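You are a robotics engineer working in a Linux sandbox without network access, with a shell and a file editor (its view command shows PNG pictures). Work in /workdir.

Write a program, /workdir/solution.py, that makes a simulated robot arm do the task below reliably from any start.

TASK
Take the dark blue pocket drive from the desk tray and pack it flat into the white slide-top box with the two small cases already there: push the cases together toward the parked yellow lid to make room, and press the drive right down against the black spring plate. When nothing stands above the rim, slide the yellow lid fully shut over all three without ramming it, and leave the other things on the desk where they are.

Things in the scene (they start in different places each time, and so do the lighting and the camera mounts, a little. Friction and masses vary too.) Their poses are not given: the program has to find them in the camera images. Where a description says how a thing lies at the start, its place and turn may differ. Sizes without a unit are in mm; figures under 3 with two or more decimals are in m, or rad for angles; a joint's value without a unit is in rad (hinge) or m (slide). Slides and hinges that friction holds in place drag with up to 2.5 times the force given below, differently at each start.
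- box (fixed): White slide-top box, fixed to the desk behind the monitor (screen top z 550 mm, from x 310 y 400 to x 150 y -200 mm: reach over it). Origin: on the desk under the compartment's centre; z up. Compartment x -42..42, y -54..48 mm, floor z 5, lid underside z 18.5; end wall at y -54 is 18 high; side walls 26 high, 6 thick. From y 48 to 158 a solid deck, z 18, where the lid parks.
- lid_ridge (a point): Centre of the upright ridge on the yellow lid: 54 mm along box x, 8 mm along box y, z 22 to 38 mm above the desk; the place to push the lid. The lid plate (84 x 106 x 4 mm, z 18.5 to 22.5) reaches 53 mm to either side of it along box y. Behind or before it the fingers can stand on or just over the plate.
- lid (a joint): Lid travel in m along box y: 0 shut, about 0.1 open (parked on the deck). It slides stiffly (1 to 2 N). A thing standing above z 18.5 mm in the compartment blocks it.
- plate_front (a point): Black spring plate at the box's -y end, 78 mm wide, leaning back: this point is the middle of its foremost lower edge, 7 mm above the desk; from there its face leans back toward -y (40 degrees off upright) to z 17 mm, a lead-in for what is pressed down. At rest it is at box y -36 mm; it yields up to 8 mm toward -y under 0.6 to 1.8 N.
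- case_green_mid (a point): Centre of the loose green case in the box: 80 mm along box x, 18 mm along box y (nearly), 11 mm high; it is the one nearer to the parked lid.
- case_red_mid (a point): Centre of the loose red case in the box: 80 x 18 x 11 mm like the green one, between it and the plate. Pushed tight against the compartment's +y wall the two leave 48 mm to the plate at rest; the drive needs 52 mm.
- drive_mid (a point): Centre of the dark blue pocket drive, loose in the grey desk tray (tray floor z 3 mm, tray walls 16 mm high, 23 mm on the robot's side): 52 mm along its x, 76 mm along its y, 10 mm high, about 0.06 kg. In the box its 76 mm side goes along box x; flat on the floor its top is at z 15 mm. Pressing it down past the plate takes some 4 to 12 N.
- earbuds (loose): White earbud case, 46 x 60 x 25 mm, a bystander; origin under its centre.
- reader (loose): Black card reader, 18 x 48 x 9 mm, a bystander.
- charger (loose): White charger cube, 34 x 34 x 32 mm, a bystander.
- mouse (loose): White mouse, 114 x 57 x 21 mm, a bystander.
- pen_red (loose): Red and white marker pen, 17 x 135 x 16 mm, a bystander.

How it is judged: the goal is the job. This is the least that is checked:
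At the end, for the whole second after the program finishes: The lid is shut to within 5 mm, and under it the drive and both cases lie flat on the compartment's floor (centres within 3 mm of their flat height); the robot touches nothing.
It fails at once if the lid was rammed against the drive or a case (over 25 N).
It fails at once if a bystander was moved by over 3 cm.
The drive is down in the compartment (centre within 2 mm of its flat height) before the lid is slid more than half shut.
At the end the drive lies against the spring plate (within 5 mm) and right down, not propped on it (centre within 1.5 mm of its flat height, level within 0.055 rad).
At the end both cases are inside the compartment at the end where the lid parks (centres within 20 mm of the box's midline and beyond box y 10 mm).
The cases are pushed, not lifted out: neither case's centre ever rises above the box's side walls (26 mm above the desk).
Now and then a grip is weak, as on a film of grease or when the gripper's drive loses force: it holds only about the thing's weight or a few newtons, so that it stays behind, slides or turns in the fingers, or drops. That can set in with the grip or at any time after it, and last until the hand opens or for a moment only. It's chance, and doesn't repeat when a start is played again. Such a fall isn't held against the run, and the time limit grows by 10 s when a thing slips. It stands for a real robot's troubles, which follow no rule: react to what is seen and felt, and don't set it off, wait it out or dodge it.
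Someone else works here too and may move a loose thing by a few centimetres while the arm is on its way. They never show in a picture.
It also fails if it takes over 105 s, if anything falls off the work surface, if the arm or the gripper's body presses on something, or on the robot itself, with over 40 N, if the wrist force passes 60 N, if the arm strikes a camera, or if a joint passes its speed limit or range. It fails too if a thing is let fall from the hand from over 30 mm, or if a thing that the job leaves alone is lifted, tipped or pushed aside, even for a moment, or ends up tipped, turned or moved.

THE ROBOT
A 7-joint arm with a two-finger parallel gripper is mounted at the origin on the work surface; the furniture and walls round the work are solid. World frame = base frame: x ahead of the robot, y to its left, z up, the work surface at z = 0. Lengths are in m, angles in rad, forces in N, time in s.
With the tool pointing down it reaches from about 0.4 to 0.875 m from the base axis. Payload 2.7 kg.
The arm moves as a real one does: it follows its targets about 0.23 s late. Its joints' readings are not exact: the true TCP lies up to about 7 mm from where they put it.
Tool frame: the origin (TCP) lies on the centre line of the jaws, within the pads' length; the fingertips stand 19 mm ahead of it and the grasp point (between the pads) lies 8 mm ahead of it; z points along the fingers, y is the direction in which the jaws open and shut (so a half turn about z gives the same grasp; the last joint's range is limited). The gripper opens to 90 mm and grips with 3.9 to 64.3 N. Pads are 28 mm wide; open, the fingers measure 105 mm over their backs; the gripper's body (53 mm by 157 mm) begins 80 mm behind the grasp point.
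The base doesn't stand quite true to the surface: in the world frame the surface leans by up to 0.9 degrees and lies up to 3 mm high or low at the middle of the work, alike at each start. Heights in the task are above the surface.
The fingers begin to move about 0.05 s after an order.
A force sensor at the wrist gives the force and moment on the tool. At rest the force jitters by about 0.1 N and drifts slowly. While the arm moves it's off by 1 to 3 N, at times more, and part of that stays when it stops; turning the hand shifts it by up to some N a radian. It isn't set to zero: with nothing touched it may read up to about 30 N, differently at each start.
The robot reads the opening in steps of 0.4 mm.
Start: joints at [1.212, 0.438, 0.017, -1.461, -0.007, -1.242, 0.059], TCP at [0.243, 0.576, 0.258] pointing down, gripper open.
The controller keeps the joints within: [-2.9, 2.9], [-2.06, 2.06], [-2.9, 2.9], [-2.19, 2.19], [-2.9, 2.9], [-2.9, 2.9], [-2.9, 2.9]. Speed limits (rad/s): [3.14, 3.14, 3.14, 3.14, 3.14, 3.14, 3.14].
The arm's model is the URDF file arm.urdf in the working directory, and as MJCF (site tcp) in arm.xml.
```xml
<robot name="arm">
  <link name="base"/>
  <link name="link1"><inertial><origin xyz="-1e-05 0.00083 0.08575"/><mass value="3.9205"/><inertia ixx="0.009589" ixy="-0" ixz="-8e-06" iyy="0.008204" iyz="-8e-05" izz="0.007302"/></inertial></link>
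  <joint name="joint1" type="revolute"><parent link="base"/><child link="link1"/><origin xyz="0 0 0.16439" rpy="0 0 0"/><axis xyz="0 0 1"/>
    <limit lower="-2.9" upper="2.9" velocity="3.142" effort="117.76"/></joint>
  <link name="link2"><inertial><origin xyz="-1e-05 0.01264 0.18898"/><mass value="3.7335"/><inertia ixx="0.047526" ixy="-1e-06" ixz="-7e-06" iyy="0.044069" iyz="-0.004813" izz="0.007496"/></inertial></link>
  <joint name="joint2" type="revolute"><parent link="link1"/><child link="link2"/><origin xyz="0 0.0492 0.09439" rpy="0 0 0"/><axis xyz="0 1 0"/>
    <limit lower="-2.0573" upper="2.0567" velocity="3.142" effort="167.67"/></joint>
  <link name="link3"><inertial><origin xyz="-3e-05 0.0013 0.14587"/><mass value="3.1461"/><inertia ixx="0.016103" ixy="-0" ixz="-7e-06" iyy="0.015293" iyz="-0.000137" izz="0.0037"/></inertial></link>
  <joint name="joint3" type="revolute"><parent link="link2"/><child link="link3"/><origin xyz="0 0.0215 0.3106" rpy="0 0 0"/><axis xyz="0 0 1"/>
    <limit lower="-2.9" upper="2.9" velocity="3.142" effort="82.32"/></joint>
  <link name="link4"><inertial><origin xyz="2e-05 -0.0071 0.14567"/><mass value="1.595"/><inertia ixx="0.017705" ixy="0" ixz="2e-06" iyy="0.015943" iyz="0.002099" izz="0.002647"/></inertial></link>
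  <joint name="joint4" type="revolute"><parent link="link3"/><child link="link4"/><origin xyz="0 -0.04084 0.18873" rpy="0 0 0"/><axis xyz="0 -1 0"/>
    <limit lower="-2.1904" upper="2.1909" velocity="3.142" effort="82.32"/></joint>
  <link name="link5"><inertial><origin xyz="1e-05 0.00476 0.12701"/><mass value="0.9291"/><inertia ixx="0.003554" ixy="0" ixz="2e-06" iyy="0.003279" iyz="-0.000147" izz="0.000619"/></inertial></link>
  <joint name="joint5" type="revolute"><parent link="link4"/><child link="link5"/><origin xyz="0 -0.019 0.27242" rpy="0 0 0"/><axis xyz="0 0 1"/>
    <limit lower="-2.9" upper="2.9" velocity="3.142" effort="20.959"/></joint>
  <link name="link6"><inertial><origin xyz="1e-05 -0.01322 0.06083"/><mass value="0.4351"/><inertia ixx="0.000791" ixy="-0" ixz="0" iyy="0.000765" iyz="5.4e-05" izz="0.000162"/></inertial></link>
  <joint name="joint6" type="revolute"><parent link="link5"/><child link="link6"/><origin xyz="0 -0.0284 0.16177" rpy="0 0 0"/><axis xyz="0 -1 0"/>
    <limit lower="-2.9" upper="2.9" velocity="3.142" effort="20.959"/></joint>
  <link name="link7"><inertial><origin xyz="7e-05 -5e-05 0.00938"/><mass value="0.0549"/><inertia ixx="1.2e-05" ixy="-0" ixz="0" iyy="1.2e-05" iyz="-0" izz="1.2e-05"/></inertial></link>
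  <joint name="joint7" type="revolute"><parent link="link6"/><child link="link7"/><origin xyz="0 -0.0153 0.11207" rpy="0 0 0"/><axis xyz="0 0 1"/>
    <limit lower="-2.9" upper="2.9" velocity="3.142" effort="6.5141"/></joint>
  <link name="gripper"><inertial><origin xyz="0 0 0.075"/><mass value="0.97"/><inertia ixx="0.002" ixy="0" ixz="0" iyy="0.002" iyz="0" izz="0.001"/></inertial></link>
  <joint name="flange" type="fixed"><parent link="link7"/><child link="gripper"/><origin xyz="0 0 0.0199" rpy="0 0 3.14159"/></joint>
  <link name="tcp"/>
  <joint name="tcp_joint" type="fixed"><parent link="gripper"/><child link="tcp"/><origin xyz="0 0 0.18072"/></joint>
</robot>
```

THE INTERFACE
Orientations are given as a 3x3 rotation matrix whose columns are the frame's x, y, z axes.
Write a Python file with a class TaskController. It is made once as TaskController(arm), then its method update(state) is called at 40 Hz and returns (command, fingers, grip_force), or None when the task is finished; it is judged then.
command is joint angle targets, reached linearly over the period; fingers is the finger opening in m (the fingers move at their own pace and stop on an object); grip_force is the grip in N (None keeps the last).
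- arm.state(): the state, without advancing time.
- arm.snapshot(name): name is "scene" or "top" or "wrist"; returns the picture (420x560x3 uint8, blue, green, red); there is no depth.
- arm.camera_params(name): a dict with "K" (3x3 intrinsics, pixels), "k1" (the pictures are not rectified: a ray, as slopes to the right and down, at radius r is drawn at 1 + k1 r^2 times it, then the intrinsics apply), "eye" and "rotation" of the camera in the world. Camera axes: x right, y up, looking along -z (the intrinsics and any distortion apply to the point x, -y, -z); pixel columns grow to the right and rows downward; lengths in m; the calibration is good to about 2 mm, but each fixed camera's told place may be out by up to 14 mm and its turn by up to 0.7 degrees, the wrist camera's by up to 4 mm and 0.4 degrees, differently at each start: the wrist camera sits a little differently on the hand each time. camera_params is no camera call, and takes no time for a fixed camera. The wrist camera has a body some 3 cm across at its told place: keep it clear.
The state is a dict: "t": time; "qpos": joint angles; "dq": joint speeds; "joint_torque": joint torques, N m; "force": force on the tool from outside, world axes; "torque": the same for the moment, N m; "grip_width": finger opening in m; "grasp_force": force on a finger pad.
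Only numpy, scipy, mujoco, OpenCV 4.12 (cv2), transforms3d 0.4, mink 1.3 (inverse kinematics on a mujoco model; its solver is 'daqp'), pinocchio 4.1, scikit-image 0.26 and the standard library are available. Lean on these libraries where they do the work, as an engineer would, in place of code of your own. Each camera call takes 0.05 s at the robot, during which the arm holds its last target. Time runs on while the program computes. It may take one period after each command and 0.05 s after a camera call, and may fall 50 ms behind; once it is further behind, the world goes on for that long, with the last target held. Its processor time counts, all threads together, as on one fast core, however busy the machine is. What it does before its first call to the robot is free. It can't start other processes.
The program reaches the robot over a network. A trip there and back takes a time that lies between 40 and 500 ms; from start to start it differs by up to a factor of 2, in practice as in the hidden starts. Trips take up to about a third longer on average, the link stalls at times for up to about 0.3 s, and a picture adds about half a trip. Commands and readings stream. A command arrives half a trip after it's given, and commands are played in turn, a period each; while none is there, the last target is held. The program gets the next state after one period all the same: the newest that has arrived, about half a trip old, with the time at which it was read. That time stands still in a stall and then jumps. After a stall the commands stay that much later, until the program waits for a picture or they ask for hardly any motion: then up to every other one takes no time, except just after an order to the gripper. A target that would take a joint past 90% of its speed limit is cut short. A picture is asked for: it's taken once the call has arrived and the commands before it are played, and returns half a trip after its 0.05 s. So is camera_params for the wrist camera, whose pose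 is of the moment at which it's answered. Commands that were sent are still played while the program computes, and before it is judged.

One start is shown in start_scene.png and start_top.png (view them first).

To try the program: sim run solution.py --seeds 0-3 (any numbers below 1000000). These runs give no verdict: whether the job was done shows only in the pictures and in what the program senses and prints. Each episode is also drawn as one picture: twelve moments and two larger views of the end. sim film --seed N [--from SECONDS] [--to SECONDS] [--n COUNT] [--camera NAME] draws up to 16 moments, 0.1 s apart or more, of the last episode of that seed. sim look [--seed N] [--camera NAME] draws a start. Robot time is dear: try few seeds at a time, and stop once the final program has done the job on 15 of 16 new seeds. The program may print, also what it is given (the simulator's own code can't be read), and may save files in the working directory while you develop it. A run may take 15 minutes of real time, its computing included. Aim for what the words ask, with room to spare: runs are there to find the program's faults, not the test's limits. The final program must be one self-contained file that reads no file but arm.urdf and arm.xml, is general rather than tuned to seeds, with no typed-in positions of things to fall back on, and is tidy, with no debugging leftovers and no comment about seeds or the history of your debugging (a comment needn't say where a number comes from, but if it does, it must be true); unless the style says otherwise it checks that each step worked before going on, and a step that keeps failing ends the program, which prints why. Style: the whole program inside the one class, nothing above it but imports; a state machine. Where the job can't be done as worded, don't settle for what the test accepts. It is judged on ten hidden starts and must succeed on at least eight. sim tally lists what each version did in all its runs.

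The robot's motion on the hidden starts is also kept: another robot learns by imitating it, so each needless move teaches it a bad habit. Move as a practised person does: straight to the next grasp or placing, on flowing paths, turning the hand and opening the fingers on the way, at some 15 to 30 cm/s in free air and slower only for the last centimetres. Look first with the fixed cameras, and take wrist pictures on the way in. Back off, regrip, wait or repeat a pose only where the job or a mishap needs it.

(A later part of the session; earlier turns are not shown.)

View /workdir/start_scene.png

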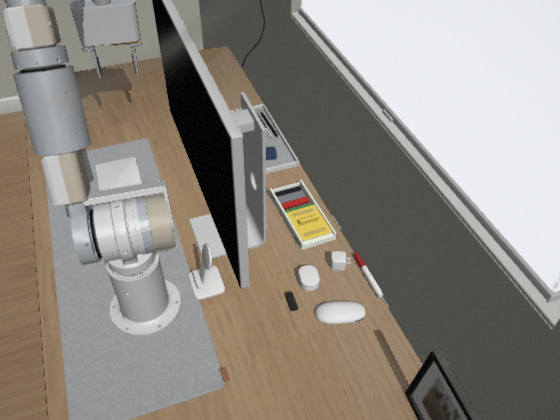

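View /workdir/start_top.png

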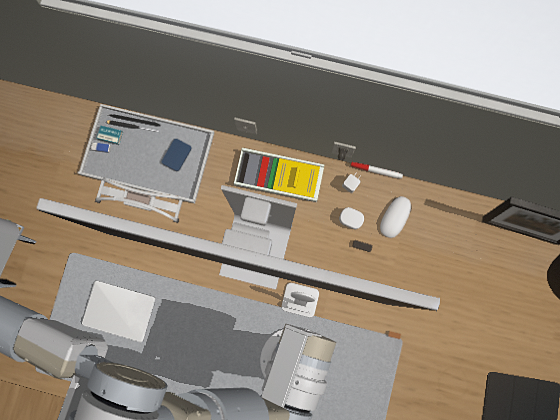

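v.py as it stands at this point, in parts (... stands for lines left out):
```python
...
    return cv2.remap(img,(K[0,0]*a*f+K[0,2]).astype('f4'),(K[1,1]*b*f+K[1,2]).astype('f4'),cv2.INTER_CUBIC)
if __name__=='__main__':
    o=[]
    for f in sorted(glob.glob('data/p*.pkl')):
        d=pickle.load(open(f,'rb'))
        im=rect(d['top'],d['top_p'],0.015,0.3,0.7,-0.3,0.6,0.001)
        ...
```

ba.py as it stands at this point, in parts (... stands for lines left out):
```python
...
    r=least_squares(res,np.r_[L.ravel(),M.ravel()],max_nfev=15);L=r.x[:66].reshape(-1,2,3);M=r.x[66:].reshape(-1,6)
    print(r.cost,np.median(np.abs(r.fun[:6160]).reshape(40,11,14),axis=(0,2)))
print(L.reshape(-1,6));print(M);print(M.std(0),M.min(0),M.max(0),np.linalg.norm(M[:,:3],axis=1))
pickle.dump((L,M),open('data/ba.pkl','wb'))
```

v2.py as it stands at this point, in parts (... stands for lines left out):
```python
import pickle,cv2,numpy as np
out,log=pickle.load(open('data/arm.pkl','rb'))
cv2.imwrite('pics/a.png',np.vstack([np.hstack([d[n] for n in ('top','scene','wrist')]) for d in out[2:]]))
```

```bash
cd /workdir; cat > solution.py <<'E'
import cv2
import mink
import mujoco
import numpy as np
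from scipy.optimize import least_squares
from scipy.spatial.transform import Rotation


class TaskController:
    """Packs the pocket drive into the slide-top box and shuts the lid.

    A state machine. Each state is a generator that yields once per control period
    and returns the name of the next state:

        survey -> find_box -> push_cases -> find_drive -> pick -> carry -> place
               -> press -> inspect -> close_lid -> done

    A state whose check fails goes back to the one that mends it; a state entered too
    often ends the program. Poses are 4x4 matrices. The hand's pose is that of the
    point between its fingertips, with the tool's axes.
    """

    PERIOD = 0.025
    MM = 0.001
    MAX_VISITS = 6

    # Hand (m, N).
    TIP_AHEAD = 0.019
    FINGER = 0.0075
    GRIP_FORCE = 30.0
    GRIP_DEPTH = 0.0055      # only the drive's upper half: the rest must enter the box
    GRASP_OPENING = 0.064
    PRESS_OPENING = 0.024
    BUMP_FORCE = 9.0

    # Speeds (m/s).
    FAST = 0.27
    NEAR = 0.10
    SLOW = 0.03
    CREEP = 0.008

    # Things, in their own frames (m).
    DRIVE_HALF = np.array([0.038, 0.026, 0.005])   # x is the long side here
    TRAY_FLOOR = 0.003
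    BOX_FLOOR = 0.005
    CASE_TOP = 0.016
    CASE_WIDTH = 0.018
    PLATE_FRONT = -0.036
    RED_TIGHT = 0.012        # the red case's free face when both cases are pushed home
    LID_TOP = 0.0225
    LID_HALF = np.array([0.042, 0.053, 0.002])
    LID_PARKED = 0.100       # box y of the lid's centre, roughly
    LID_SHUT = -0.002
    RIDGE_HALF = 0.004

    # Straight edges of the box (mm): two ends, the direction in which the cue rises.
    BOX_EDGES = (
        ((48, -50, 26), (48, 150, 26), (-1, 0, 0), "white"),
        ((42, -50, 26), (42, 150, 26), (1, 0, 0), "white"),
        ((-48, -50, 26), (-48, 150, 26), (1, 0, 0), "white"),
        ((-42, -50, 26), (-42, 150, 26), (-1, 0, 0), "white"),
        ((-36, 158, 18), (36, 158, 18), (0, -1, 0), "white"),
        ((-36, -54, 18), (36, -54, 18), (0, -1, 0), "white"),
    )
    PLATE_EDGE = ((-34, -36, 7), (34, -36, 7), (0, -1, 0), "dark")

    # Outline of the fully open hand as the wrist camera sees it (tool frame, mm).
    HAND_EDGES = np.array([
        [12.72, -52.28, 11.24, 13.52, -55.63, -58.81],
        [11.92, 52.45, 15.42, 12.39, 56.23, -56.46],
        [18.09, -73.12, -67.18, 18.80, -52.86, -68.15],
        [17.70, 53.22, -66.37, 17.15, 73.39, -65.44],
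        [23.46, -26.71, -82.43, 23.31, 25.61, -82.10],
        [9.25, 44.61, 17.98, -12.50, 44.75, 18.40],
        [-15.43, 45.29, 16.11, -13.45, 44.30, -29.18],
        [-11.70, -44.55, 10.22, -11.95, -44.68, -31.22],
        [18.09, -74.04, -68.92, 18.96, -73.22, -74.78],
        [17.20, 74.96, -66.25, 17.21, 74.93, -70.99],
    ]).reshape(-1, 2, 3)

    # Furniture as boxes in the desk frame (m): x towards the wall, y along the monitor.
    DESK = Rotation.from_euler("z", -np.arctan2(0.160, 0.600)).as_matrix()
    FURNITURE = np.array([
        [[0.187, -0.151, 0.150], [0.207, 0.467, 0.550]],     # monitor
        [[0.200, 0.083, 0.000], [0.323, 0.230, 0.358]],      # its stand
        [[0.630, -1.000, 0.000], [1.000, 1.000, 2.000]],     # wall
    ])
    AISLE = (0.41, 0.45)     # desk x between which the hand travels behind the monitor
    ROUND_MONITOR = ((0.20, 0.605, 0.285), (0.32, 0.565, 0.275), (0.41, 0.46, 0.22))

    # The arm as rows of spheres: body, first centre, last centre, radius (m).
    ARM_SHAPE = (
        ("link2", (0, 0.0215, 0.10), (0, 0.0215, 0.385), 0.053),
        ("link3", (0, 0, 0.09), (0, 0, 0.15), 0.037),
        ("link4", (0, -0.01, 0.01), (0, 0.12, 0.01), 0.060),
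        ("link4", (0, -0.019, 0.07), (0, -0.019, 0.30), 0.038),
        ("link5", (0, 0, 0.05), (0, 0, 0.14), 0.029),
        ("link6", (0, -0.015, 0), (0, 0.075, 0), 0.030),
        ("link6", (0, -0.015, 0), (0, -0.015, 0.13), 0.025),
        ("gripper", (0, -0.053, 0.02), (0, 0.053, 0.02), 0.029),
        ("gripper", (0, -0.053, 0.10), (0, 0.053, 0.10), 0.029),
        ("gripper", (0.03, 0, 0.02), (0.081, 0, 0.02), 0.022),
    )

    def __init__(self, arm):
        self.model = mujoco.MjModel.from_xml_path("arm.xml")
        self.data = mujoco.MjData(self.model)
        self.config = mink.Configuration(self.model)
        self.hand_task = mink.FrameTask("tcp", "site", position_cost=1.0, orientation_cost=0.3)
        self.elbow_task = mink.PostureTask(self.model, cost=[0, 0, 0.02, 0, 0, 0, 0])
        self.limits = [mink.ConfigurationLimit(self.model, min_distance_from_limits=0.01)]
        per_row = 12
        self.sphere_body = np.repeat([self.model.body(r[0]).id for r in self.ARM_SHAPE], per_row)
        self.sphere_at = np.vstack([np.linspace(r[1], r[2], per_row) for r in self.ARM_SHAPE])
        self.sphere_radius = np.repeat([r[3] for r in self.ARM_SHAPE], per_row)

        self.arm = arm
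        self.state = None
        self.q = None
        self.fingers = 0.09
        self.force_zero = np.zeros(3)
        self.wrist = None        # the wrist camera's calibration, posed in the hand's frame
        self.box = None
        self.lid_y = self.LID_PARKED
        self.red_face = None
        self.drive = None
        self.held = None         # the drive's pose in the hand's frame
        self.visits = {}
        self.routine = self.survey()

    def update(self, state):
        self.state = state
        if self.q is None:
            self.q = np.array(state["qpos"], float)
        while self.routine is not None:
            try:
                next(self.routine)
                return self.q.copy(), self.fingers, self.GRIP_FORCE
            except StopIteration as finished:
                self.enter(finished.value)
        return None

    def enter(self, name):
        self.visits[name] = self.visits.get(name, 0) + 1
        if self.visits[name] > self.MAX_VISITS:
            name = self.give_up(f"step '{name}' keeps failing")
        self.routine = None if name == "done" else getattr(self, name)()

    def say(self, text):
        print(f"[{self.state['t']:5.1f} s] {text}")

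    def give_up(self, why):
        self.say(f"giving up: {why}")
        return "done"

    # ------------------------------------------------------------------ states

    def survey(self):
        """Find the box and the drive from above, calibrate the wrist camera, set off."""
        for name in ("top", "scene"):
            view = self.fixed_view(name)
            if self.box is None:
                self.box = self.spot_box(view)
            if self.drive is None:
                self.drive = self.spot_drive(view)
            if self.box is not None and self.drive is not None:
                break
        else:
            return self.give_up("the box or the drive is not in sight")
        if not self.calibrate_wrist():
            return self.give_up("the wrist camera does not see the hand")

        start, goal = self.hand(self.q), self.in_aisle(self.over_box())
        turn = Rotation.from_matrix(goal[:3, :3] @ start[:3, :3].T).as_rotvec()
        path = [(self.pose(self.DESK @ point, self.turned(turn * share) @ start[:3, :3]), self.FAST)
                for point, share in zip(self.ROUND_MONITOR, (0.3, 0.6, 0.9))]
        self.fingers = 0.0
        yield from self.move(path + [(goal, self.FAST)], ease=0.8)
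        return "find_box"

    def find_box(self):
        """Measure the box, its lid and the red case with the wrist camera."""
        view = yield from self.wrist_view()
        rough = self.spot_box(view)
        found = None if rough is None else self.fit_box(view, rough)
        if found is not None:
            self.box, self.lid_y = found
            self.red_face = self.measure_red(view)
            if self.red_face is not None:
                return "push_cases"
        self.say("no clear view of the box")
        if rough is not None:
            self.box = rough
        higher = 0.015 * self.visits["find_box"]
        yield from self.move([(self.in_aisle(self.raised(self.over_box(), higher)), self.NEAR)])
        return "find_box"

    def push_cases(self):
        """Dip the shut fingers between plate and red case and push both cases home."""
        self.fingers = 0.0
        spare = self.red_face - self.PLATE_FRONT - 2 * self.FINGER
        dip = self.red_face - self.FINGER - np.clip(spare / 2, 0.0015, 0.005)
        home = self.RED_TIGHT - self.FINGER
        low = self.BOX_FLOOR + 0.004
        self.zero_force()
        blocked = yield from self.move(
            [(self.at_box(dip, 0.034), self.FAST * 0.6), (self.at_box(dip, low), self.NEAR * 0.5),
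             (self.at_box(home - 0.003, low), self.NEAR * 0.5), (self.at_box(home + 0.0005, low), self.CREEP)],
            ease=0.3, stop=self.bumped, arrive=True)
        reached = self.in_box(self.hand())[:3, 3]
        if reached[1] < home - 0.0025:
            self.say("the cases did not go home")
            yield from self.move([(self.at_box(reached[1] - 0.002, 0.035), self.NEAR),
                                  (self.over_box(), self.NEAR)])
            return "find_box"
        self.red_face = self.RED_TIGHT
        self.lead_out = [(self.at_box(home - 0.004, 0.030), self.NEAR),
                         (self.at_box(home - 0.030, 0.065), self.FAST)]
        return "find_drive"

    def find_drive(self):
        """Go to where the drive was last seen and measure it with the wrist camera."""
        path, self.lead_out = self.lead_out, []
        yield from self.move(path + [(self.over_drive(), self.FAST)], ease=0.5,
                             fingers=(0.4, self.GRASP_OPENING))
        view = yield from self.wrist_view()
        drive = self.locate_drive(view)
        if drive is None:
            return self.give_up("drive not seen")
        self.drive = drive
        return "pick"

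    def pick(self):
        """Take the drive by the upper half of its long sides."""
        depth = self.DRIVE_HALF[2] - self.GRIP_DEPTH
        self.zero_force()
        blocked = yield from self.move(
            [(self.hand_at(self.drive, (0, 0, 0.022)), self.NEAR * 1.5),
             (self.hand_at(self.drive, (0, 0, 0.009)), self.NEAR * 0.6),
             (self.hand_at(self.drive, (0, 0, depth)), self.SLOW)],
            ease=0.3, stop=self.bumped, arrive=True)
        if not blocked:
            yield from self.set_fingers(0.040)
            if self.holding():
                return "carry"
        self.say("missed the drive")
        yield from self.set_fingers(self.GRASP_OPENING)
        self.lead_out = [(self.raised(self.hand(self.q), 0.03), self.NEAR)]
        return "find_drive"

    def carry(self):
        """Bring the drive low over the box and see how it sits in the hand."""
        here, goal = self.hand(self.q), self.placing(0.050)
        lifted = self.raised(here, 0.045)
        yield from self.move([(lifted, self.NEAR * 1.5), (goal, self.FAST * 0.85)], ease=0.5)
        view = yield from self.wrist_view()
        self.held = self.fit_held(view)
        self.red_face = self.measure_red(view)
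        if self.held is None:
            return self.give_up("lost")
        return "place"

    def placing(self, height, y=None, x=0.0):
        return self.hand_at(self.box, (x, self.RED_TIGHT - 0.0285 if y is None else y, height), tilt=-0.11)

    def place(self):
        """Lower the drive, its edge next to the red case first, and let go."""
        x = -(self.in_box(self.placing(0) @ self.held))[0, 3]
        low = self.CASE_TOP + 0.0012 + (self.DRIVE_HALF[1] + self.FINGER) * 0.11
        self.zero_force()
        yield from self.move([(self.placing(low + 0.010, x=x), self.NEAR * 0.6),
                              (self.placing(low, x=x), self.SLOW * 0.7)],
                             ease=0.3, stop=self.bumped, arrive=True)
        yield from self.set_fingers(0.060)
        return "press"

    def press(self):
        """Press the drive down past the spring plate with both fingertips."""
        y = self.RED_TIGHT - self.DRIVE_HALF[1] - 0.004
        flat = self.BOX_FLOOR + 2 * self.DRIVE_HALF[2]
        yield from self.move([(self.at_box(y + 0.002, 0.036), self.NEAR * 0.6)], ease=0.3, arrive=True)
        yield from self.set_fingers(self.PRESS_OPENING)
        self.zero_force()
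        yield from self.move([(self.at_box(y, 0.027), self.NEAR * 0.5), (self.at_box(y, flat + 0.003), self.SLOW * 0.6),
                              (self.at_box(y, flat - 0.001), self.CREEP * 0.6)],
                             ease=0.3, stop=lambda: self.bumped(20.0), arrive=True)
        return "inspect"

    def inspect(self):
        """On the way to the lid's ridge, check that nothing stands above the rim."""
        y = self.in_box(self.hand(self.q))[1, 3]
        yield from self.move([(self.at_box(y + 0.005, 0.050), self.NEAR),
                              (self.at_box(self.lid_y, 0.055), self.FAST * 0.7)], ease=0.4)
        view = yield from self.wrist_view()
        self.locate_drive(view)
        self.measure_red(view)
        return "close_lid"

    def close_lid(self):
        """Straddle the ridge and push the lid shut with the rear finger's pad."""
        behind = self.RIDGE_HALF - self.PRESS_OPENING / 2
        low = self.LID_TOP + 0.005
        self.zero_force()
        yield from self.move([(self.at_box(self.lid_y, low), self.NEAR * 0.7),
                              (self.at_box(self.LID_SHUT + behind + 0.006, low), self.NEAR * 0.7),
                              (self.at_box(self.LID_SHUT + behind - 0.006, low), self.CREEP * 0.6)],
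                             ease=0.3, stop=lambda: self.bumped(12.0), arrive=True)
        y = self.in_box(self.hand())[1, 3]
        yield from self.move([(self.at_box(y + 0.004, 0.045), self.NEAR),
                              (self.at_box(y + 0.010, 0.085), self.FAST * 0.6)])
        view = yield from self.wrist_view()
        self.lid_y = self.LID_SHUT
        self.measure_lid(view)
        return "done"

    # ------------------------------------------------------------------ poses

    @staticmethod
    def pose(position, rotation=None):
        result = np.eye(4)
        result[:3, 3] = position
        if rotation is not None:
            result[:3, :3] = rotation
        return result

    @staticmethod
    def turned(rotvec):
        return cv2.Rodrigues(np.asarray(rotvec, float))[0]

    @staticmethod
    def carried(frame, points):
        return np.asarray(points) @ frame[:3, :3].T + frame[:3, 3]

    def raised(self, frame, height):
        return self.pose((0, 0, height)) @ frame

    def in_box(self, frame):
        return np.linalg.inv(self.box) @ frame

    def hand_at(self, frame, point, tilt=0.0):
        """Fingertips at a point of a frame, jaws along its y, the camera on the wall's side."""
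        side = 1.0 if frame[:3, 0] @ self.DESK[:, 0] > 0 else -1.0
        return frame @ self.pose(point, self.turned((tilt, 0, 0)) @ np.diag([side, -side, -1.0]))

    def at_box(self, y, z):
        return self.hand_at(self.box, (0, y, z))

    def over_box(self):
        return self.at_box(0.0, 0.085)

    def over_drive(self):
        return self.hand_at(self.drive, (0, 0, 0.060))

    def in_aisle(self, frame):
        """The same pose, kept midway between the monitor's stand and the wall."""
        x = frame[:3, 3] @ self.DESK[:, 0]
        return self.pose((np.clip(x, *self.AISLE) - x) * self.DESK[:, 0]) @ frame

    # ------------------------------------------------------------------ kinematics

    def hand(self, q=None):
        """The hand's pose at the given joint angles, or at the measured ones."""
        self.data.qpos[:] = self.state["qpos"] if q is None else q
        mujoco.mj_kinematics(self.model, self.data)
        tcp = self.pose(self.data.site_xpos[0], self.data.site_xmat[0].reshape(3, 3))
        return tcp @ self.pose((0, 0, self.TIP_AHEAD))

    def solve(self, target, elbow, q, steps):
        """Joint angles near q for a hand pose, with the third joint at `elbow`."""
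        self.config.update(q)
        self.hand_task.set_target(mink.SE3.from_matrix(target @ self.pose((0, 0, -self.TIP_AHEAD))))
        self.elbow_task.set_target(np.array([0, 0, elbow, 0, 0, 0, 0.0]))
        for _ in range(steps):
            velocity = mink.solve_ik(self.config, [self.hand_task, self.elbow_task], 1.0, "daqp",
                                     damping=1e-6, limits=self.limits)
            self.config.integrate_inplace(velocity, 1.0)
        return self.config.q

    def gaps(self, q):
        """Distance from each of the arm's spheres to the furniture."""
        self.hand(q)
        turns = self.data.xmat[self.sphere_body].reshape(-1, 3, 3)
        centres = self.data.xpos[self.sphere_body] + np.einsum("nij,nj->ni", turns, self.sphere_at)
        centres = (centres @ self.DESK)[:, None]
        nearest = np.clip(centres, self.FURNITURE[:, 0], self.FURNITURE[:, 1])
        return np.linalg.norm(centres - nearest, axis=2).min(axis=1) - self.sphere_radius

    def roomiest(self, target, q):
        """Joint angles for a hand pose, the elbow swung from q to where it has more room."""
        def cost(joints):
            bend_left = self.model.jnt_range[3, 1] - abs(joints[3])
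            return (np.exp(-self.gaps(joints) / 0.012).max() + np.exp(-bend_left / 0.025)
                    + 0.25 * (joints[2] - q[2]) ** 2)

        best = self.solve(target, q[2], q, 4)
        for step in (0.06, -0.06):
            for _ in range(12):
                trial = self.solve(target, best[2] + step, best, 2)
                if cost(trial) > cost(best) - 0.004:
                    break
                best = trial
        return best

    # ------------------------------------------------------------------ motion

    def plan(self, path, ease):
        """One row per period (position, turn from the start, elbow) through (pose, speed) pairs."""
        start, q = self.hand(self.q), self.q
        knots, times = [np.r_[start[:3, 3], 0, 0, 0, q[2]]], [0.0]
        for target, speed in path:
            shift = np.linalg.norm(target[:3, 3] - knots[-1][:3])
            if shift > 0.03:
                q = self.roomiest(target, q)
            turn = Rotation.from_matrix(target[:3, :3] @ start[:3, :3].T).as_rotvec()
            knots.append(np.r_[target[:3, 3], turn, q[2]])
            swing = np.linalg.norm(knots[-1][3:] - knots[-2][3:])
            times.append(times[-1] + max(shift / speed, swing / 1.1, 1e-3))
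        clock = np.arange(-ease, times[-1] + ease + self.PERIOD, self.PERIOD)
        window = np.hanning(round(ease / self.PERIOD) + 1)
        return start, np.column_stack([
            np.convolve(np.interp(clock, times, column), window / window.sum(), "valid")
            for column in np.transpose(knots)])

    def move(self, path, ease=0.4, stop=None, arrive=False, fingers=None):
        """Flow through a path, its corners rounded over `ease` seconds. True if `stop` fired."""
        start, rows = self.plan(path, ease)
        for index, row in enumerate(rows):
            if stop is not None and stop():
                self.q = np.array(self.state["qpos"], float)
                return True
            if fingers is not None and index >= fingers[0] * len(rows):
                self.fingers = fingers[1]
            target = self.pose(row[:3], self.turned(row[3:6]) @ start[:3, :3])
            self.q = self.solve(target, row[6], self.q, 2)
            yield
        for _ in range(30 if arrive else 0):
            if stop is not None and stop():
                self.q = np.array(self.state["qpos"], float)
                return True
            if self.lag() < 0.0005:
                break
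            yield
        return False

    def lag(self):
        return np.linalg.norm(self.hand()[:3, 3] - self.hand(self.q)[:3, 3])

    def set_fingers(self, opening):
        """Order an opening and wait until the fingers are there or have stopped on something."""
        self.fingers = opening
        for _ in range(60):
            yield
            width = self.state["grip_width"]
            squeezing = opening < width and self.state["grasp_force"] > 0.5 * self.GRIP_FORCE
            if abs(width - opening) < 0.002 or squeezing:
                return

    def holding(self):
        return abs(self.state["grip_width"] - 2 * self.DRIVE_HALF[1]) < 0.003

    def zero_force(self):
        self.force_zero = np.array(self.state["force"], float)

    def bumped(self, limit=BUMP_FORCE):
        return np.linalg.norm(self.state["force"] - self.force_zero) > limit

    # ------------------------------------------------------------------ cameras

    def camera(self, name):
        told = self.arm.camera_params(name)
        return {"K": np.asarray(told["K"]), "k1": told["k1"],
                "pose": self.pose(told["eye"], told["rotation"])}

    def fixed_view(self, name):
        return dict(self.camera(name), image=self.arm.snapshot(name).astype(np.float32))

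    def wrist_view(self):
        """A wrist picture, taken as the hand comes to rest."""
        for _ in range(40):
            if self.lag() < 0.003:
                break
            yield
        image = self.arm.snapshot("wrist").astype(np.float32)
        self.state = self.arm.state()
        return dict(self.wrist, image=image, pose=self.hand() @ self.wrist["pose"])

    @staticmethod
    def project(view, points):
        local = (points - view["pose"][:3, 3]) @ view["pose"][:3, :3]
        slope = local[..., :2] * (1, -1) / -local[..., 2:]
        slope *= 1 + view["k1"] * (slope ** 2).sum(axis=-1, keepdims=True)
        return slope * np.diag(view["K"])[:2] + view["K"][:2, 2]

    def on_plane(self, view, mask, height, frame=np.eye(4)):
        """The pixels of a mask as x, y on the plane z = height of a frame."""
        pixels = np.argwhere(mask)[:, None, ::-1].astype(float)
        slope = cv2.undistortPoints(pixels, view["K"], np.array([view["k1"], 0, 0, 0]))[:, 0]
        camera = np.linalg.inv(frame) @ view["pose"]
        rays = np.column_stack([slope * (1, -1), -np.ones(len(slope))]) @ camera[:3, :3].T
        return camera[:2, 3] + rays[:, :2] * ((height - camera[2, 3]) / rays[:, 2:])

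    @staticmethod
    def cue(name, colours):
        """How strongly pixels show a colour, largely regardless of shadow."""
        blue, green, red = np.moveaxis(colours, -1, 0)
        total = blue + green + red + 20
        if name == "yellow":
            return (np.minimum(red, green) - blue) / total
        if name == "blue":
            return (blue - red) / total
        if name == "white":
            return 0.3 * np.log(blue + 20)
        return -0.3 * np.log(total)

    @staticmethod
    def mask(name, view):
        blue, green, red = np.moveaxis(view["image"], -1, 0)
        total = blue + green + red + 20
        if name == "yellow":
            return (2 * green - red - blue > 0.11 * total) & (red > 0.8 * green)
        if name == "green":
            return (green > 1.3 * red + 8) & (green > 1.25 * blue + 8)
        if name == "red":
            return (red > 1.9 * green + 10) & (red > 1.9 * blue + 10)
        return (blue - red > 0.10 * total) & (blue - green > 0.25 * (blue - red)) & (green > red)

    def patches(self, name, view, height):
        """Patches of a colour laid on a level plane: (pose with x along the length, length, width)."""
        mask = cv2.morphologyEx(self.mask(name, view).astype(np.uint8), cv2.MORPH_OPEN, np.ones((2, 2)),
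                                anchor=(0, 0))
        count, labels, stats, _ = cv2.connectedComponentsWithStats(mask)
        found = []
        for label in np.argsort(-stats[1:, cv2.CC_STAT_AREA])[:5] + 1:
            if stats[label, cv2.CC_STAT_AREA] >= 25:
                points = self.on_plane(view, labels == label, height).astype(np.float32)
                centre, size, degrees = cv2.minAreaRect(points)
                yaw = np.radians(degrees + (90 if size[1] > size[0] else 0))
                found.append((self.pose((*centre, height), self.turned((0, 0, yaw))), max(size), min(size)))
        return found

    # ------------------------------------------------------------------ edge fitting

    def sample_edges(self, edges, spacing=0.004):
        """Points along edges (m), each with its edge's direction, rising direction and cue."""
        rows = []
        for first, last, rising, cue in edges:
            along = np.subtract(last, first)
            count = max(int(np.linalg.norm(along) / spacing), 8)
            rows += [(point, along / np.linalg.norm(along), rising, cue)
                     for point in np.linspace(first, last, count)]
        return [np.array(column) for column in zip(*rows)]

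    def outline(self, view, frame, half, cue, inset, centre=(0, 0, 0)):
        """The four edges that bound a flat block in a picture, left out near its corners."""
        eye = self.carried(np.linalg.inv(frame), view["pose"][:3, 3]) - centre
        edges = []
        for axis in (0, 1):
            for sign in (-1, 1):
                out, along = sign * np.eye(3)[axis], np.eye(3)[1 - axis] * (half - inset)
                side_seen = eye @ out > half[axis]
                middle = centre + out * half + (0, 0, -half[2] if side_seen else half[2])
                edges.append((middle - along, middle + along, -out, cue))
        return edges

    def find_edges(self, view, frame, samples, reach):
        """Search across each sampled edge: the edge's pixel, its normal, and whether it was seen."""
        points, along, rising, cues = samples
        pixels = self.project(view, self.carried(frame, points))
        tangent = self.project(view, self.carried(frame, points + self.MM * along)) - pixels
        normal = tangent[:, ::-1] * (1, -1) / np.linalg.norm(tangent, axis=1, keepdims=True)
        uphill = self.project(view, self.carried(frame, points + self.MM * rising)) - pixels
        normal[(uphill * normal).sum(axis=1) < 0] *= -1

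        offsets = np.arange(-reach - 1.5, reach + 1.6, 0.5)
        grid = (pixels[:, None] + offsets[:, None] * normal[:, None]).astype(np.float32)
        profile = cv2.remap(view["image"], grid, None, cv2.INTER_LINEAR, borderMode=cv2.BORDER_REPLICATE)
        steps = np.linalg.norm(np.diff(profile, axis=1), axis=2) + 1e-3
        rise = np.linalg.norm(profile[:, 5:-1] - profile[:, 1:-5], axis=2) / 200
        for name in set(cues) - {"any"}:
            level = self.cue(name, profile[cues == name])
            rise[cues == name] = level[:, 5:-1] - level[:, 1:-5]
        around = rise.argmax(axis=1)[:, None] + np.arange(6)
        weight = np.take_along_axis(steps, around, axis=1) ** 2
        shift = (weight * (offsets[around] + 0.25)).sum(axis=1) / weight.sum(axis=1)
        inside = ((pixels > 2) & (pixels < np.array(view["image"].shape[1::-1]) - 3)).all(axis=1)
        return pixels + shift[:, None] * normal, normal, inside & (rise.max(axis=1) > 0.06)

    def fit(self, view, guess, edges_at, spread, reaches):
        """Refine a pose on a picture's edges.

        `spread` is how far the guess may be out along and about its own axes (m, rad),
        `reaches` the search range of each pass (pixels). Returns the pose and the share of
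        the edge points that agree with it.
        """
        def posed(x):
            return guess @ self.pose(x[:3] * spread[:3], self.turned(x[3:] * spread[3:]))

        spread, x = np.asarray(spread), np.zeros(6)
        for reach in reaches:
            samples = self.sample_edges(edges_at(posed(x)))
            pixels, normal, seen = self.find_edges(view, posed(x), samples, reach)
            soft = 0.2 * reach

            def misses(x):
                drawn = self.project(view, self.carried(posed(x), samples[0][seen]))
                return ((drawn - pixels[seen]) * normal[seen]).sum(axis=1)

            def residuals(x):
                miss = misses(x)
                return np.r_[miss / (1 + (miss / soft) ** 2) ** 0.4, 0.7 * x]

            x = least_squares(residuals, x, method="lm", max_nfev=80, ftol=1e-4).x
        return posed(x), (np.abs(misses(x)) < 0.8).sum() / len(seen)

    # ------------------------------------------------------------------ measurements

    def calibrate_wrist(self):
        """Find how the wrist camera sits on the hand from the open hand's outline."""
        view = self.fixed_view("wrist")
        hand = self.hand()
        view["pose"] = np.linalg.inv(hand) @ view["pose"]
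        lines = self.HAND_EDGES * self.MM - (0, 0, self.TIP_AHEAD) - view["pose"][:3, 3]
        edges = [(first, last, (0, 0, 0), "any") for first, last in lines]

        smooth = cv2.GaussianBlur(np.log(view["image"] + 20), (0, 0), 1.2)
        contrast = np.sqrt((cv2.Sobel(smooth, -1, 1, 0) ** 2 + cv2.Sobel(smooth, -1, 0, 1) ** 2).sum(axis=2))
        shifts = np.mgrid[-6:7, -6:7, -6:7].reshape(3, -1).T * 0.8 * self.MM + view["pose"][:3, 3]
        grid = self.project(view, shifts[:, None] + self.sample_edges(edges)[0]).astype(np.float32)
        score = cv2.remap(np.minimum(contrast, 1.5), grid, None, cv2.INTER_LINEAR).sum(axis=1)

        seen, share = self.fit(view, self.pose(shifts[score.argmax()]), lambda _: edges,
                               [0.02] * 3 + [0.015] * 3, (3, 2, 1.5))
        mount = self.pose(view["pose"][:3, 3]) @ np.linalg.inv(seen) @ view["pose"]
        self.wrist = {"K": view["K"], "k1": view["k1"], "pose": mount}
        return share > 0.6

    def spot_box(self, view):
        """The box's rough pose, from its yellow lid and the green case beside it."""
        lids = [p for p in self.patches("yellow", view, self.LID_TOP) if p[1] > 0.08 and p[2] > 0.04]
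        greens = self.patches("green", view, self.CASE_TOP)
        if not lids or not greens:
            return None
        lid = lids[0][0]
        away = min((lid[:3, 3] - green[0][:3, 3] for green in greens), key=np.linalg.norm)
        along = max((sign * lid[:3, axis] for sign in (1, -1) for axis in (0, 1)), key=away.__matmul__)
        rotation = np.column_stack([np.cross(along, (0, 0, 1)), along, (0, 0, 1)])
        return self.pose(lid[:3, 3], rotation) @ self.pose((0, -self.LID_PARKED, -self.LID_TOP))

    def fit_lid(self, view, box, lid_y, spread, reaches):
        guess = box @ self.pose((0, lid_y, self.LID_TOP - self.LID_HALF[2]))
        return self.fit(view, guess, lambda lid: self.outline(view, lid, self.LID_HALF, "yellow", 0.005),
                        spread, reaches)

    def measure_lid(self, view):
        """Box y of the lid's centre, or None."""
        lid, share = self.fit_lid(view, self.box, self.lid_y, [0.002, 0.03, 0.001, 1e-3, 1e-3, 1e-3], (12, 4, 2))
        return self.in_box(lid)[1, 3] if share > 0.4 else None

    def fit_box(self, view, rough):
        """The box's exact pose and its lid's place, or None."""
        lid, _ = self.fit_lid(view, rough, self.LID_PARKED, [0.02, 0.02, 0.02, 1e-3, 1e-3, 0.1], (8, 3))
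        guess = lid @ self.pose((0, -self.LID_PARKED, self.LID_HALF[2] - self.LID_TOP))
        edges = [(np.multiply(first, self.MM), np.multiply(last, self.MM), rising, cue)
                 for first, last, rising, cue in self.BOX_EDGES + (self.PLATE_EDGE,)]
        box, share = self.fit(view, guess, lambda _: edges, [0.01, 0.02, 0.01, 0.02, 0.02, 0.05], (7, 3, 1.5))
        if share < 0.5:
            return None
        self.box = box
        self.lid_y = self.in_box(lid)[1, 3]
        return box, self.measure_lid(view) or self.lid_y

    def measure_red(self, view):
        """Box y of the red case's face towards the plate, or None if the case is hidden."""
        mask = self.mask("red", view)
        if mask.sum() < 50:
            return None
        x, y = self.on_plane(view, mask, self.CASE_TOP, self.box).T
        y = y[(np.abs(x) < 0.041) & (y > -0.054) & (y < 0.040)]
        return np.percentile(y, 2) if len(y) > 50 else None

    def spot_drive(self, view):
        """The drive's rough pose, from the dark blue patch most like it in size."""
        def unlike(patch):
            return np.abs(np.log(np.maximum(patch[1:], self.MM) / (2 * self.DRIVE_HALF[:2]))).max()

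        top = self.TRAY_FLOOR + 2 * self.DRIVE_HALF[2]
        best = min(self.patches("blue", view, top), key=unlike, default=None)
        if best is None or unlike(best) > 0.45:
            return None
        return self.raised(best[0], -self.DRIVE_HALF[2])

    def fit_drive(self, view, guess, spread, reaches):
        return self.fit(view, guess, lambda drive: self.outline(view, drive, self.DRIVE_HALF, "blue", 0.008),
                        spread, reaches)

    def locate_drive(self, view):
        """The loose drive's exact pose, or None."""
        rough = self.spot_drive(view)
        if rough is None:
            return None
        drive, share = self.fit_drive(view, rough, [0.02, 0.02, 0.03, 0.3, 0.3, 0.2], (9, 4, 1.5))
        if drive[2, 2] > np.cos(0.07):
            level = self.turned(np.cross(drive[:3, 2], self.box[:3, 2])) @ drive[:3, :3]
            drive, share = self.fit_drive(view, self.pose(drive[:3, 3], level),
                                          [0.02, 0.02, 0.02, 0.005, 0.005, 0.1], (1.5,))
        return drive if share > 0.45 else None

    def fit_held(self, view):
        """The gripped drive's pose in the hand's frame, or None."""
        hand = self.hand()
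        guess = hand @ self.pose((0, 0, self.DRIVE_HALF[2] - self.GRIP_DEPTH), np.diag([1.0, -1, -1]))
        drive, share = self.fit_drive(view, guess, [0.02, 0.002, 0.01, 0.005, 0.2, 0.005], (14, 5, 1.5))
        return np.linalg.inv(hand) @ drive if share > 0.45 else None
E
cat > off.py <<'E'
import os;os.environ['OMP_NUM_THREADS']='1'
import numpy as np,cv2,pickle,glob,time
from solution import TaskController as T
from scipy.spatial.transform import Rotation as Ro
np.set_printoptions(precision=2,suppress=True,linewidth=170)
P=[pickle.load(open(f,'rb')) for f in sorted(glob.glob('data/p*.pkl'))]
class Arm:
    def __init__(s,d):s.d=d
    def snapshot(s,n):return s.d[n]
    def camera_params(s,n):return s.d[n+'_p']
    def state(s):return s.d['st']
def show(F):
    if F is None:return 'None'
    return str(np.r_[F[:3,3]*1e3,Ro.from_matrix(F[:3,:3]).as_euler('xyz',degrees=True)])
def start(seed):
    d=dict(P[5]);d['wrist']=cv2.imread(f'looks/wrist_{seed}.png');d['top']=cv2.imread(f'looks/top_{seed}.png')
    c=T(Arm(d));c.state=d['st'];c.q=d['st']['qpos'];ok=c.calibrate_wrist();return c,ok
def wv(c,d):
    c.state=d['st'];return dict(c.wrist,image=d['wrist'].astype('f4'),pose=c.hand()@c.wrist['pose'])
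def spy(c):
    f=c.fit;c.last=[]
    def g(view,guess,edges_at,spread,reaches):
        t=time.process_time();r=f(view,guess,edges_at,spread,reaches);t=time.process_time()-t
        s=c.sample_edges(edges_at(r[0]));px,n,seen=c.find_edges(view,r[0],s,3)
        m=c.project(view,c.carried(r[0],s[0]));c.last.append((m,px,seen,((px-m)*n).sum(1),edges_at(r[0]),r,t));return r
    c.fit=g
def over(view,L,z=4):
    im=cv2.resize(view['image'].astype('u1'),None,fx=z,fy=z,interpolation=cv2.INTER_CUBIC)
    for m,px,seen,*_ in L:
        for a,b,s in zip(m,px,seen):
            cv2.circle(im,tuple(np.round(a*z+(z-1)/2).astype(int)),2,(255,0,255),-1)
            if s:cv2.circle(im,tuple(np.round(b*z+(z-1)/2).astype(int)),1,(0,255,0),-1)
    return im
def per_edge(l):
    m,px,seen,r,E,res,t=l;i=0;o=[]
    for a,b,*_ in E:
        n=max(int(np.linalg.norm(np.subtract(b,a))/.004),8);k=seen[i:i+n];o.append(f'{np.median(r[i:i+n][k]) if k.any() else np.nan:5.2f}({k.sum()}/{n})');i+=n
    return ' '.join(o)+f' share {res[1]:.2f} {t*1e3:.0f}ms'
if __name__=='__main__':
    L,M=pickle.load(open('data/ba.pkl','rb'))
    for s in range(40):
        t=time.process_time();c,ok=start(s);t=time.process_time()-t;v=c.fixed_view('top');b=c.spot_box(v);d=c.spot_drive(v);D=c.pose((0,0,0),c.DESK.T)
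        print(s,ok,round(t,2),c.wrist['pose'][:3,3]*1e3-[81.06,-3.385,-180.02]-M[s,:3],show(D@b) if b is not None else None,show(D@d) if d is not None else None)
    c,ok=start(5);spy(c);out,log=pickle.load(open('data/arm.pkl','rb'));ims=[]
    for d in out[3:]:
        v=wv(c,d);r=c.spot_box(v);b=c.fit_box(v,r);print(show(r),show(b[0]),b[1],c.measure_red(v));print(per_edge(c.last[-2]));print(per_edge(c.last[-1]));ims.append(over(v,c.last[-2:])[400:1100])
    for d in out[1:4]:
        v=wv(c,d);print(show(c.locate_drive(v)),show(c.last[-2][5][0]),per_edge(c.last[-1]))
    cv2.imwrite('pics/a.png',np.vstack(ims[1:]))
E
python off.py
```

View /workdir/pics/a.png

```text
0 True 0.07 [-0.02 -0.58 -0.03] [423.31 213.35   0.     0.     0.   172.22] [ 412.47  420.9     8.      0.      0.   -171.86]
1 True 0.06 [-0.03 -0.45  0.01] [ 441.27  234.03    0.      0.      0.   -175.14] [450.88 459.65   8.     0.     0.   143.9 ]
2 True 0.06 [-0.02 -0.33 -0.03] [452.84 154.37   0.     0.     0.   174.76] [411.39 499.91   8.     0.     0.    15.67]
3 True 0.06 [ 0.04 -0.39  0.01] [428.   178.09   0.     0.     0.   179.91] [ 412.8   484.56    8.      0.      0.   -175.23]
4 True 0.06 [ 0.04 -0.36 -0.  ] [410.89 230.17   0.     0.     0.   174.81] [382.74 513.79   8.     0.     0.    18.91]
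5 True 0.06 [ 0.01 -0.49 -0.03] [450.76 210.25   0.     0.     0.   176.52] [408.93 508.78   8.     0.     0.   164.31]
6 True 0.06 [ 0.01 -0.54  0.01] [441.43 234.74   0.     0.     0.   175.41] [436.11 476.     8.     0.     0.   160.28]
7 True 0.06 [-0.01 -0.54 -0.01] [437.41 190.14   0.     0.     0.   175.46] [416.74 456.64   8.     0.     0.   177.19]
8 True 0.06 [ 0.03 -0.5   0.02] [ 410.84  263.67    0.      0.      0.   -177.12] [386.9  436.65   8.     0.     0.   164.35]
9 True 0.06 [-0.02 -0.59 -0.  ] [ 445.03  206.73    0.      0.      0.   -178.86] [446.28 400.06   8.     0.     0.   174.28]
10 True 0.06 [ 0.01 -0.41 -0.01] [438.14 239.18   0.     0.     0.   175.04] [417.13 426.29   8.     0.     0.   173.93]
11 True 0.07 [-0.1  -0.42 -0.02] [423.83 156.67   0.     0.     0.   171.8 ] [ 420.15  405.68    8.      0.      0.   -166.47]
12 True 0.06 [-0.02 -0.41  0.  ] [440.79 271.23   0.     0.     0.   172.59] [447.25 426.55   8.     0.     0.   162.94]
13 True 0.07 [ 0.   -0.51  0.01] [477.47 181.17   0.     0.     0.   176.19] [ 430.17  505.8     8.      0.      0.   -179.69]
14 True 0.06 [ 0.02 -0.58  0.  ] [ 417.3   243.52    0.      0.      0.   -175.67] [389.05 475.61   8.     0.     0.   160.15]
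15 True 0.07 [-0.01 -0.46 -0.  ] [457.41 243.47   0.     0.     0.   172.96] [436.75 434.5    8.     0.     0.   154.3 ]
16 True 0.07 [-0.   -0.45  0.  ] [440.58 219.84   0.     0.     0.   176.73] [ 427.3   440.73    8.      0.      0.   -172.7 ]
17 True 0.07 [-0.01 -0.61  0.01] [461.22 254.1    0.     0.     0.   177.56] [435.61 441.08   8.     0.     0.    15.58]
18 True 0.07 [ 0.04 -0.53  0.02] [457.66 151.09   0.     0.     0.   173.08] [413.9  413.46   8.     0.     0.    18.88]
19 True 0.07 [ 0.03 -0.38  0.02] [441.98 268.72   0.     0.     0.   173.71] [403.45 432.9    8.     0.     0.   173.94]
20 True 0.06 [ 0.03 -0.57  0.02] [439.27 248.92   0.     0.     0.   179.62] [ 406.25  434.87    8.      0.      0.   -166.49]
21 True 0.06 [-0.02 -0.48  0.  ] [424.02 185.46   0.     0.     0.   171.37] [ 383.76  442.91    8.      0.      0.   -179.45]
22 True 0.06 [-0.01 -0.56  0.01] [403.09 189.08   0.     0.     0.   179.3 ] [411.38 399.37   8.     0.     0.   167.44]
23 True 0.07 [-0.08 -0.26  0.02] [461.99 266.5    0.     0.     0.   171.46] [432.93 461.38   8.     0.     0.   178.96]
24 True 0.07 [-0.03 -0.49 -0.  ] [431.   195.89   0.     0.     0.   177.87] [471.59 402.83   8.     0.     0.   131.04]
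25 True 0.06 [ 0.01 -0.42  0.  ] [449.56 250.36   0.     0.     0.   175.78] [423.66 448.47   8.     0.     0.    21.48]
26 True 0.06 [ 0.01 -0.42 -0.  ] [ 452.38  166.58    0.      0.      0.   -178.86] [400.4  515.51   8.     0.     0.   163.24]
27 True 0.06 [-0.01 -0.51 -0.01] [473.46 180.75   0.     0.     0.   174.68] [444.08 507.72   8.     0.     0.   177.85]
28 True 0.06 [ 0.   -0.54 -0.02] [454.22 188.87   0.     0.     0.   173.63] [418.61 474.66   8.     0.     0.   141.74]
29 True 0.06 [-0.04 -0.51  0.  ] [433.34 231.99   0.     0.     0.   175.4 ] [426.14 425.91   8.     0.     0.    28.75]
30 True 0.06 [-0.01 -0.37 -0.05] [456.85 158.16   0.     0.     0.   178.54] [450.69 427.99   8.     0.     0.   163.14]
31 True 0.06 [ 0.01 -0.34 -0.01] [465.02 234.15   0.     0.     0.   177.4 ] [442.85 429.97   8.     0.     0.   143.78]
32 True 0.07 [ 0.01 -0.46 -0.02] [437.53 229.     0.     0.     0.   175.99] [ 420.19  415.06    8.      0.      0.   -176.16]
33 True 0.06 [-0.05 -0.33  0.  ] [441.03 149.42   0.     0.     0.   175.58] [400.48 429.7    8.     0.     0.    21.37]
34 True 0.07 [-0.03 -0.52 -0.03] [ 465.41  199.94    0.      0.      0.   -178.3 ] [412.37 453.35   8.     0.     0.    25.14]
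35 True 0.06 [ 0.01 -0.43  0.01] [ 426.95  235.88    0.      0.      0.   -179.92] [417.83 446.05   8.     0.     0.   169.24]
36 True 0.07 [ 0.   -0.42  0.  ] [428.87 202.67   0.     0.     0.   177.43] [ 433.56  380.88    8.      0.      0.   -178.59]
37 True 0.07 [-0.03 -0.39 -0.  ] [403.61 205.19   0.     0.     0.   179.67] [400.89 497.54   8.     0.     0.   169.22]
38 True 0.07 [ 0.   -0.27 -0.01] [ 437.59  236.67    0.      0.      0.   -179.93] [430.   411.45   8.     0.     0.   170.91]
39 True 0.06 [ 0.02 -0.41 -0.03] [451.17 210.4    0.     0.     0.   176.64] [436.29 397.12   8.     0.     0.   174.73]
[493.65  82.27   0.     0.     0.   161.77] [493.3   83.56   0.8    0.37   0.1  161.9 ] 0.1022550422158596 0.0057587664119884575
 0.20(49/50)  0.12(50/50)  0.22(44/50)  0.19(44/50)   nan(0/18)  0.01(18/18)  2.82(7/17) share 0.78 27ms
-0.18(20/24) -0.18(24/24) -0.25(18/18)  1.36(1/18) share 0.69 18ms
[492.39  82.66   0.     0.     0.   161.81] [492.57  84.64   0.74   0.47   0.1  161.95] 0.10282508552329556 0.009993196579203391
 0.26(48/50)  0.21(49/50)  0.20(49/50)  0.31(48/50)   nan(0/18)   nan(0/18)  0.25(5/17) share 0.72 19ms
-0.05(24/24) -0.09(24/24)  0.33(18/18)  0.04(18/18) share 1.00 16ms
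[491.69  82.94   0.     0.     0.   161.83] [490.39  80.25   1.11   0.32   0.01 162.  ] 0.09815966633327472 0.005578337808170847
 0.25(42/50)  0.15(45/50)  0.12(50/50)  0.30(49/50)   nan(0/18)  0.53(2/18) -1.12(1/17) share 0.66 23ms
 0.03(24/24)  0.03(24/24) -0.10(18/18) -0.05(18/18) share 0.98 12ms
[530.84 387.81   8.58   1.43   4.   150.62] [459.62 -12.84  22.57   0.33   0.01 161.99] -0.00(9/9)  0.03(9/9) -0.02(15/15)  0.00(15/15) share 1.00 12ms
[529.49 387.84   4.77   0.33   0.09 150.55] [529.61 387.63   6.38   1.14   3.22 150.17]  0.10(9/9)  0.10(9/9) -0.13(15/15) -0.10(15/15) share 1.00 5ms
[528.14 390.67   1.08   0.32   0.09 150.19] [528.23 390.16   2.07   0.95   0.73 150.1 ]  0.01(9/9)  0.01(9/9) -0.01(15/15)  0.03(15/15) share 1.00 4ms
```

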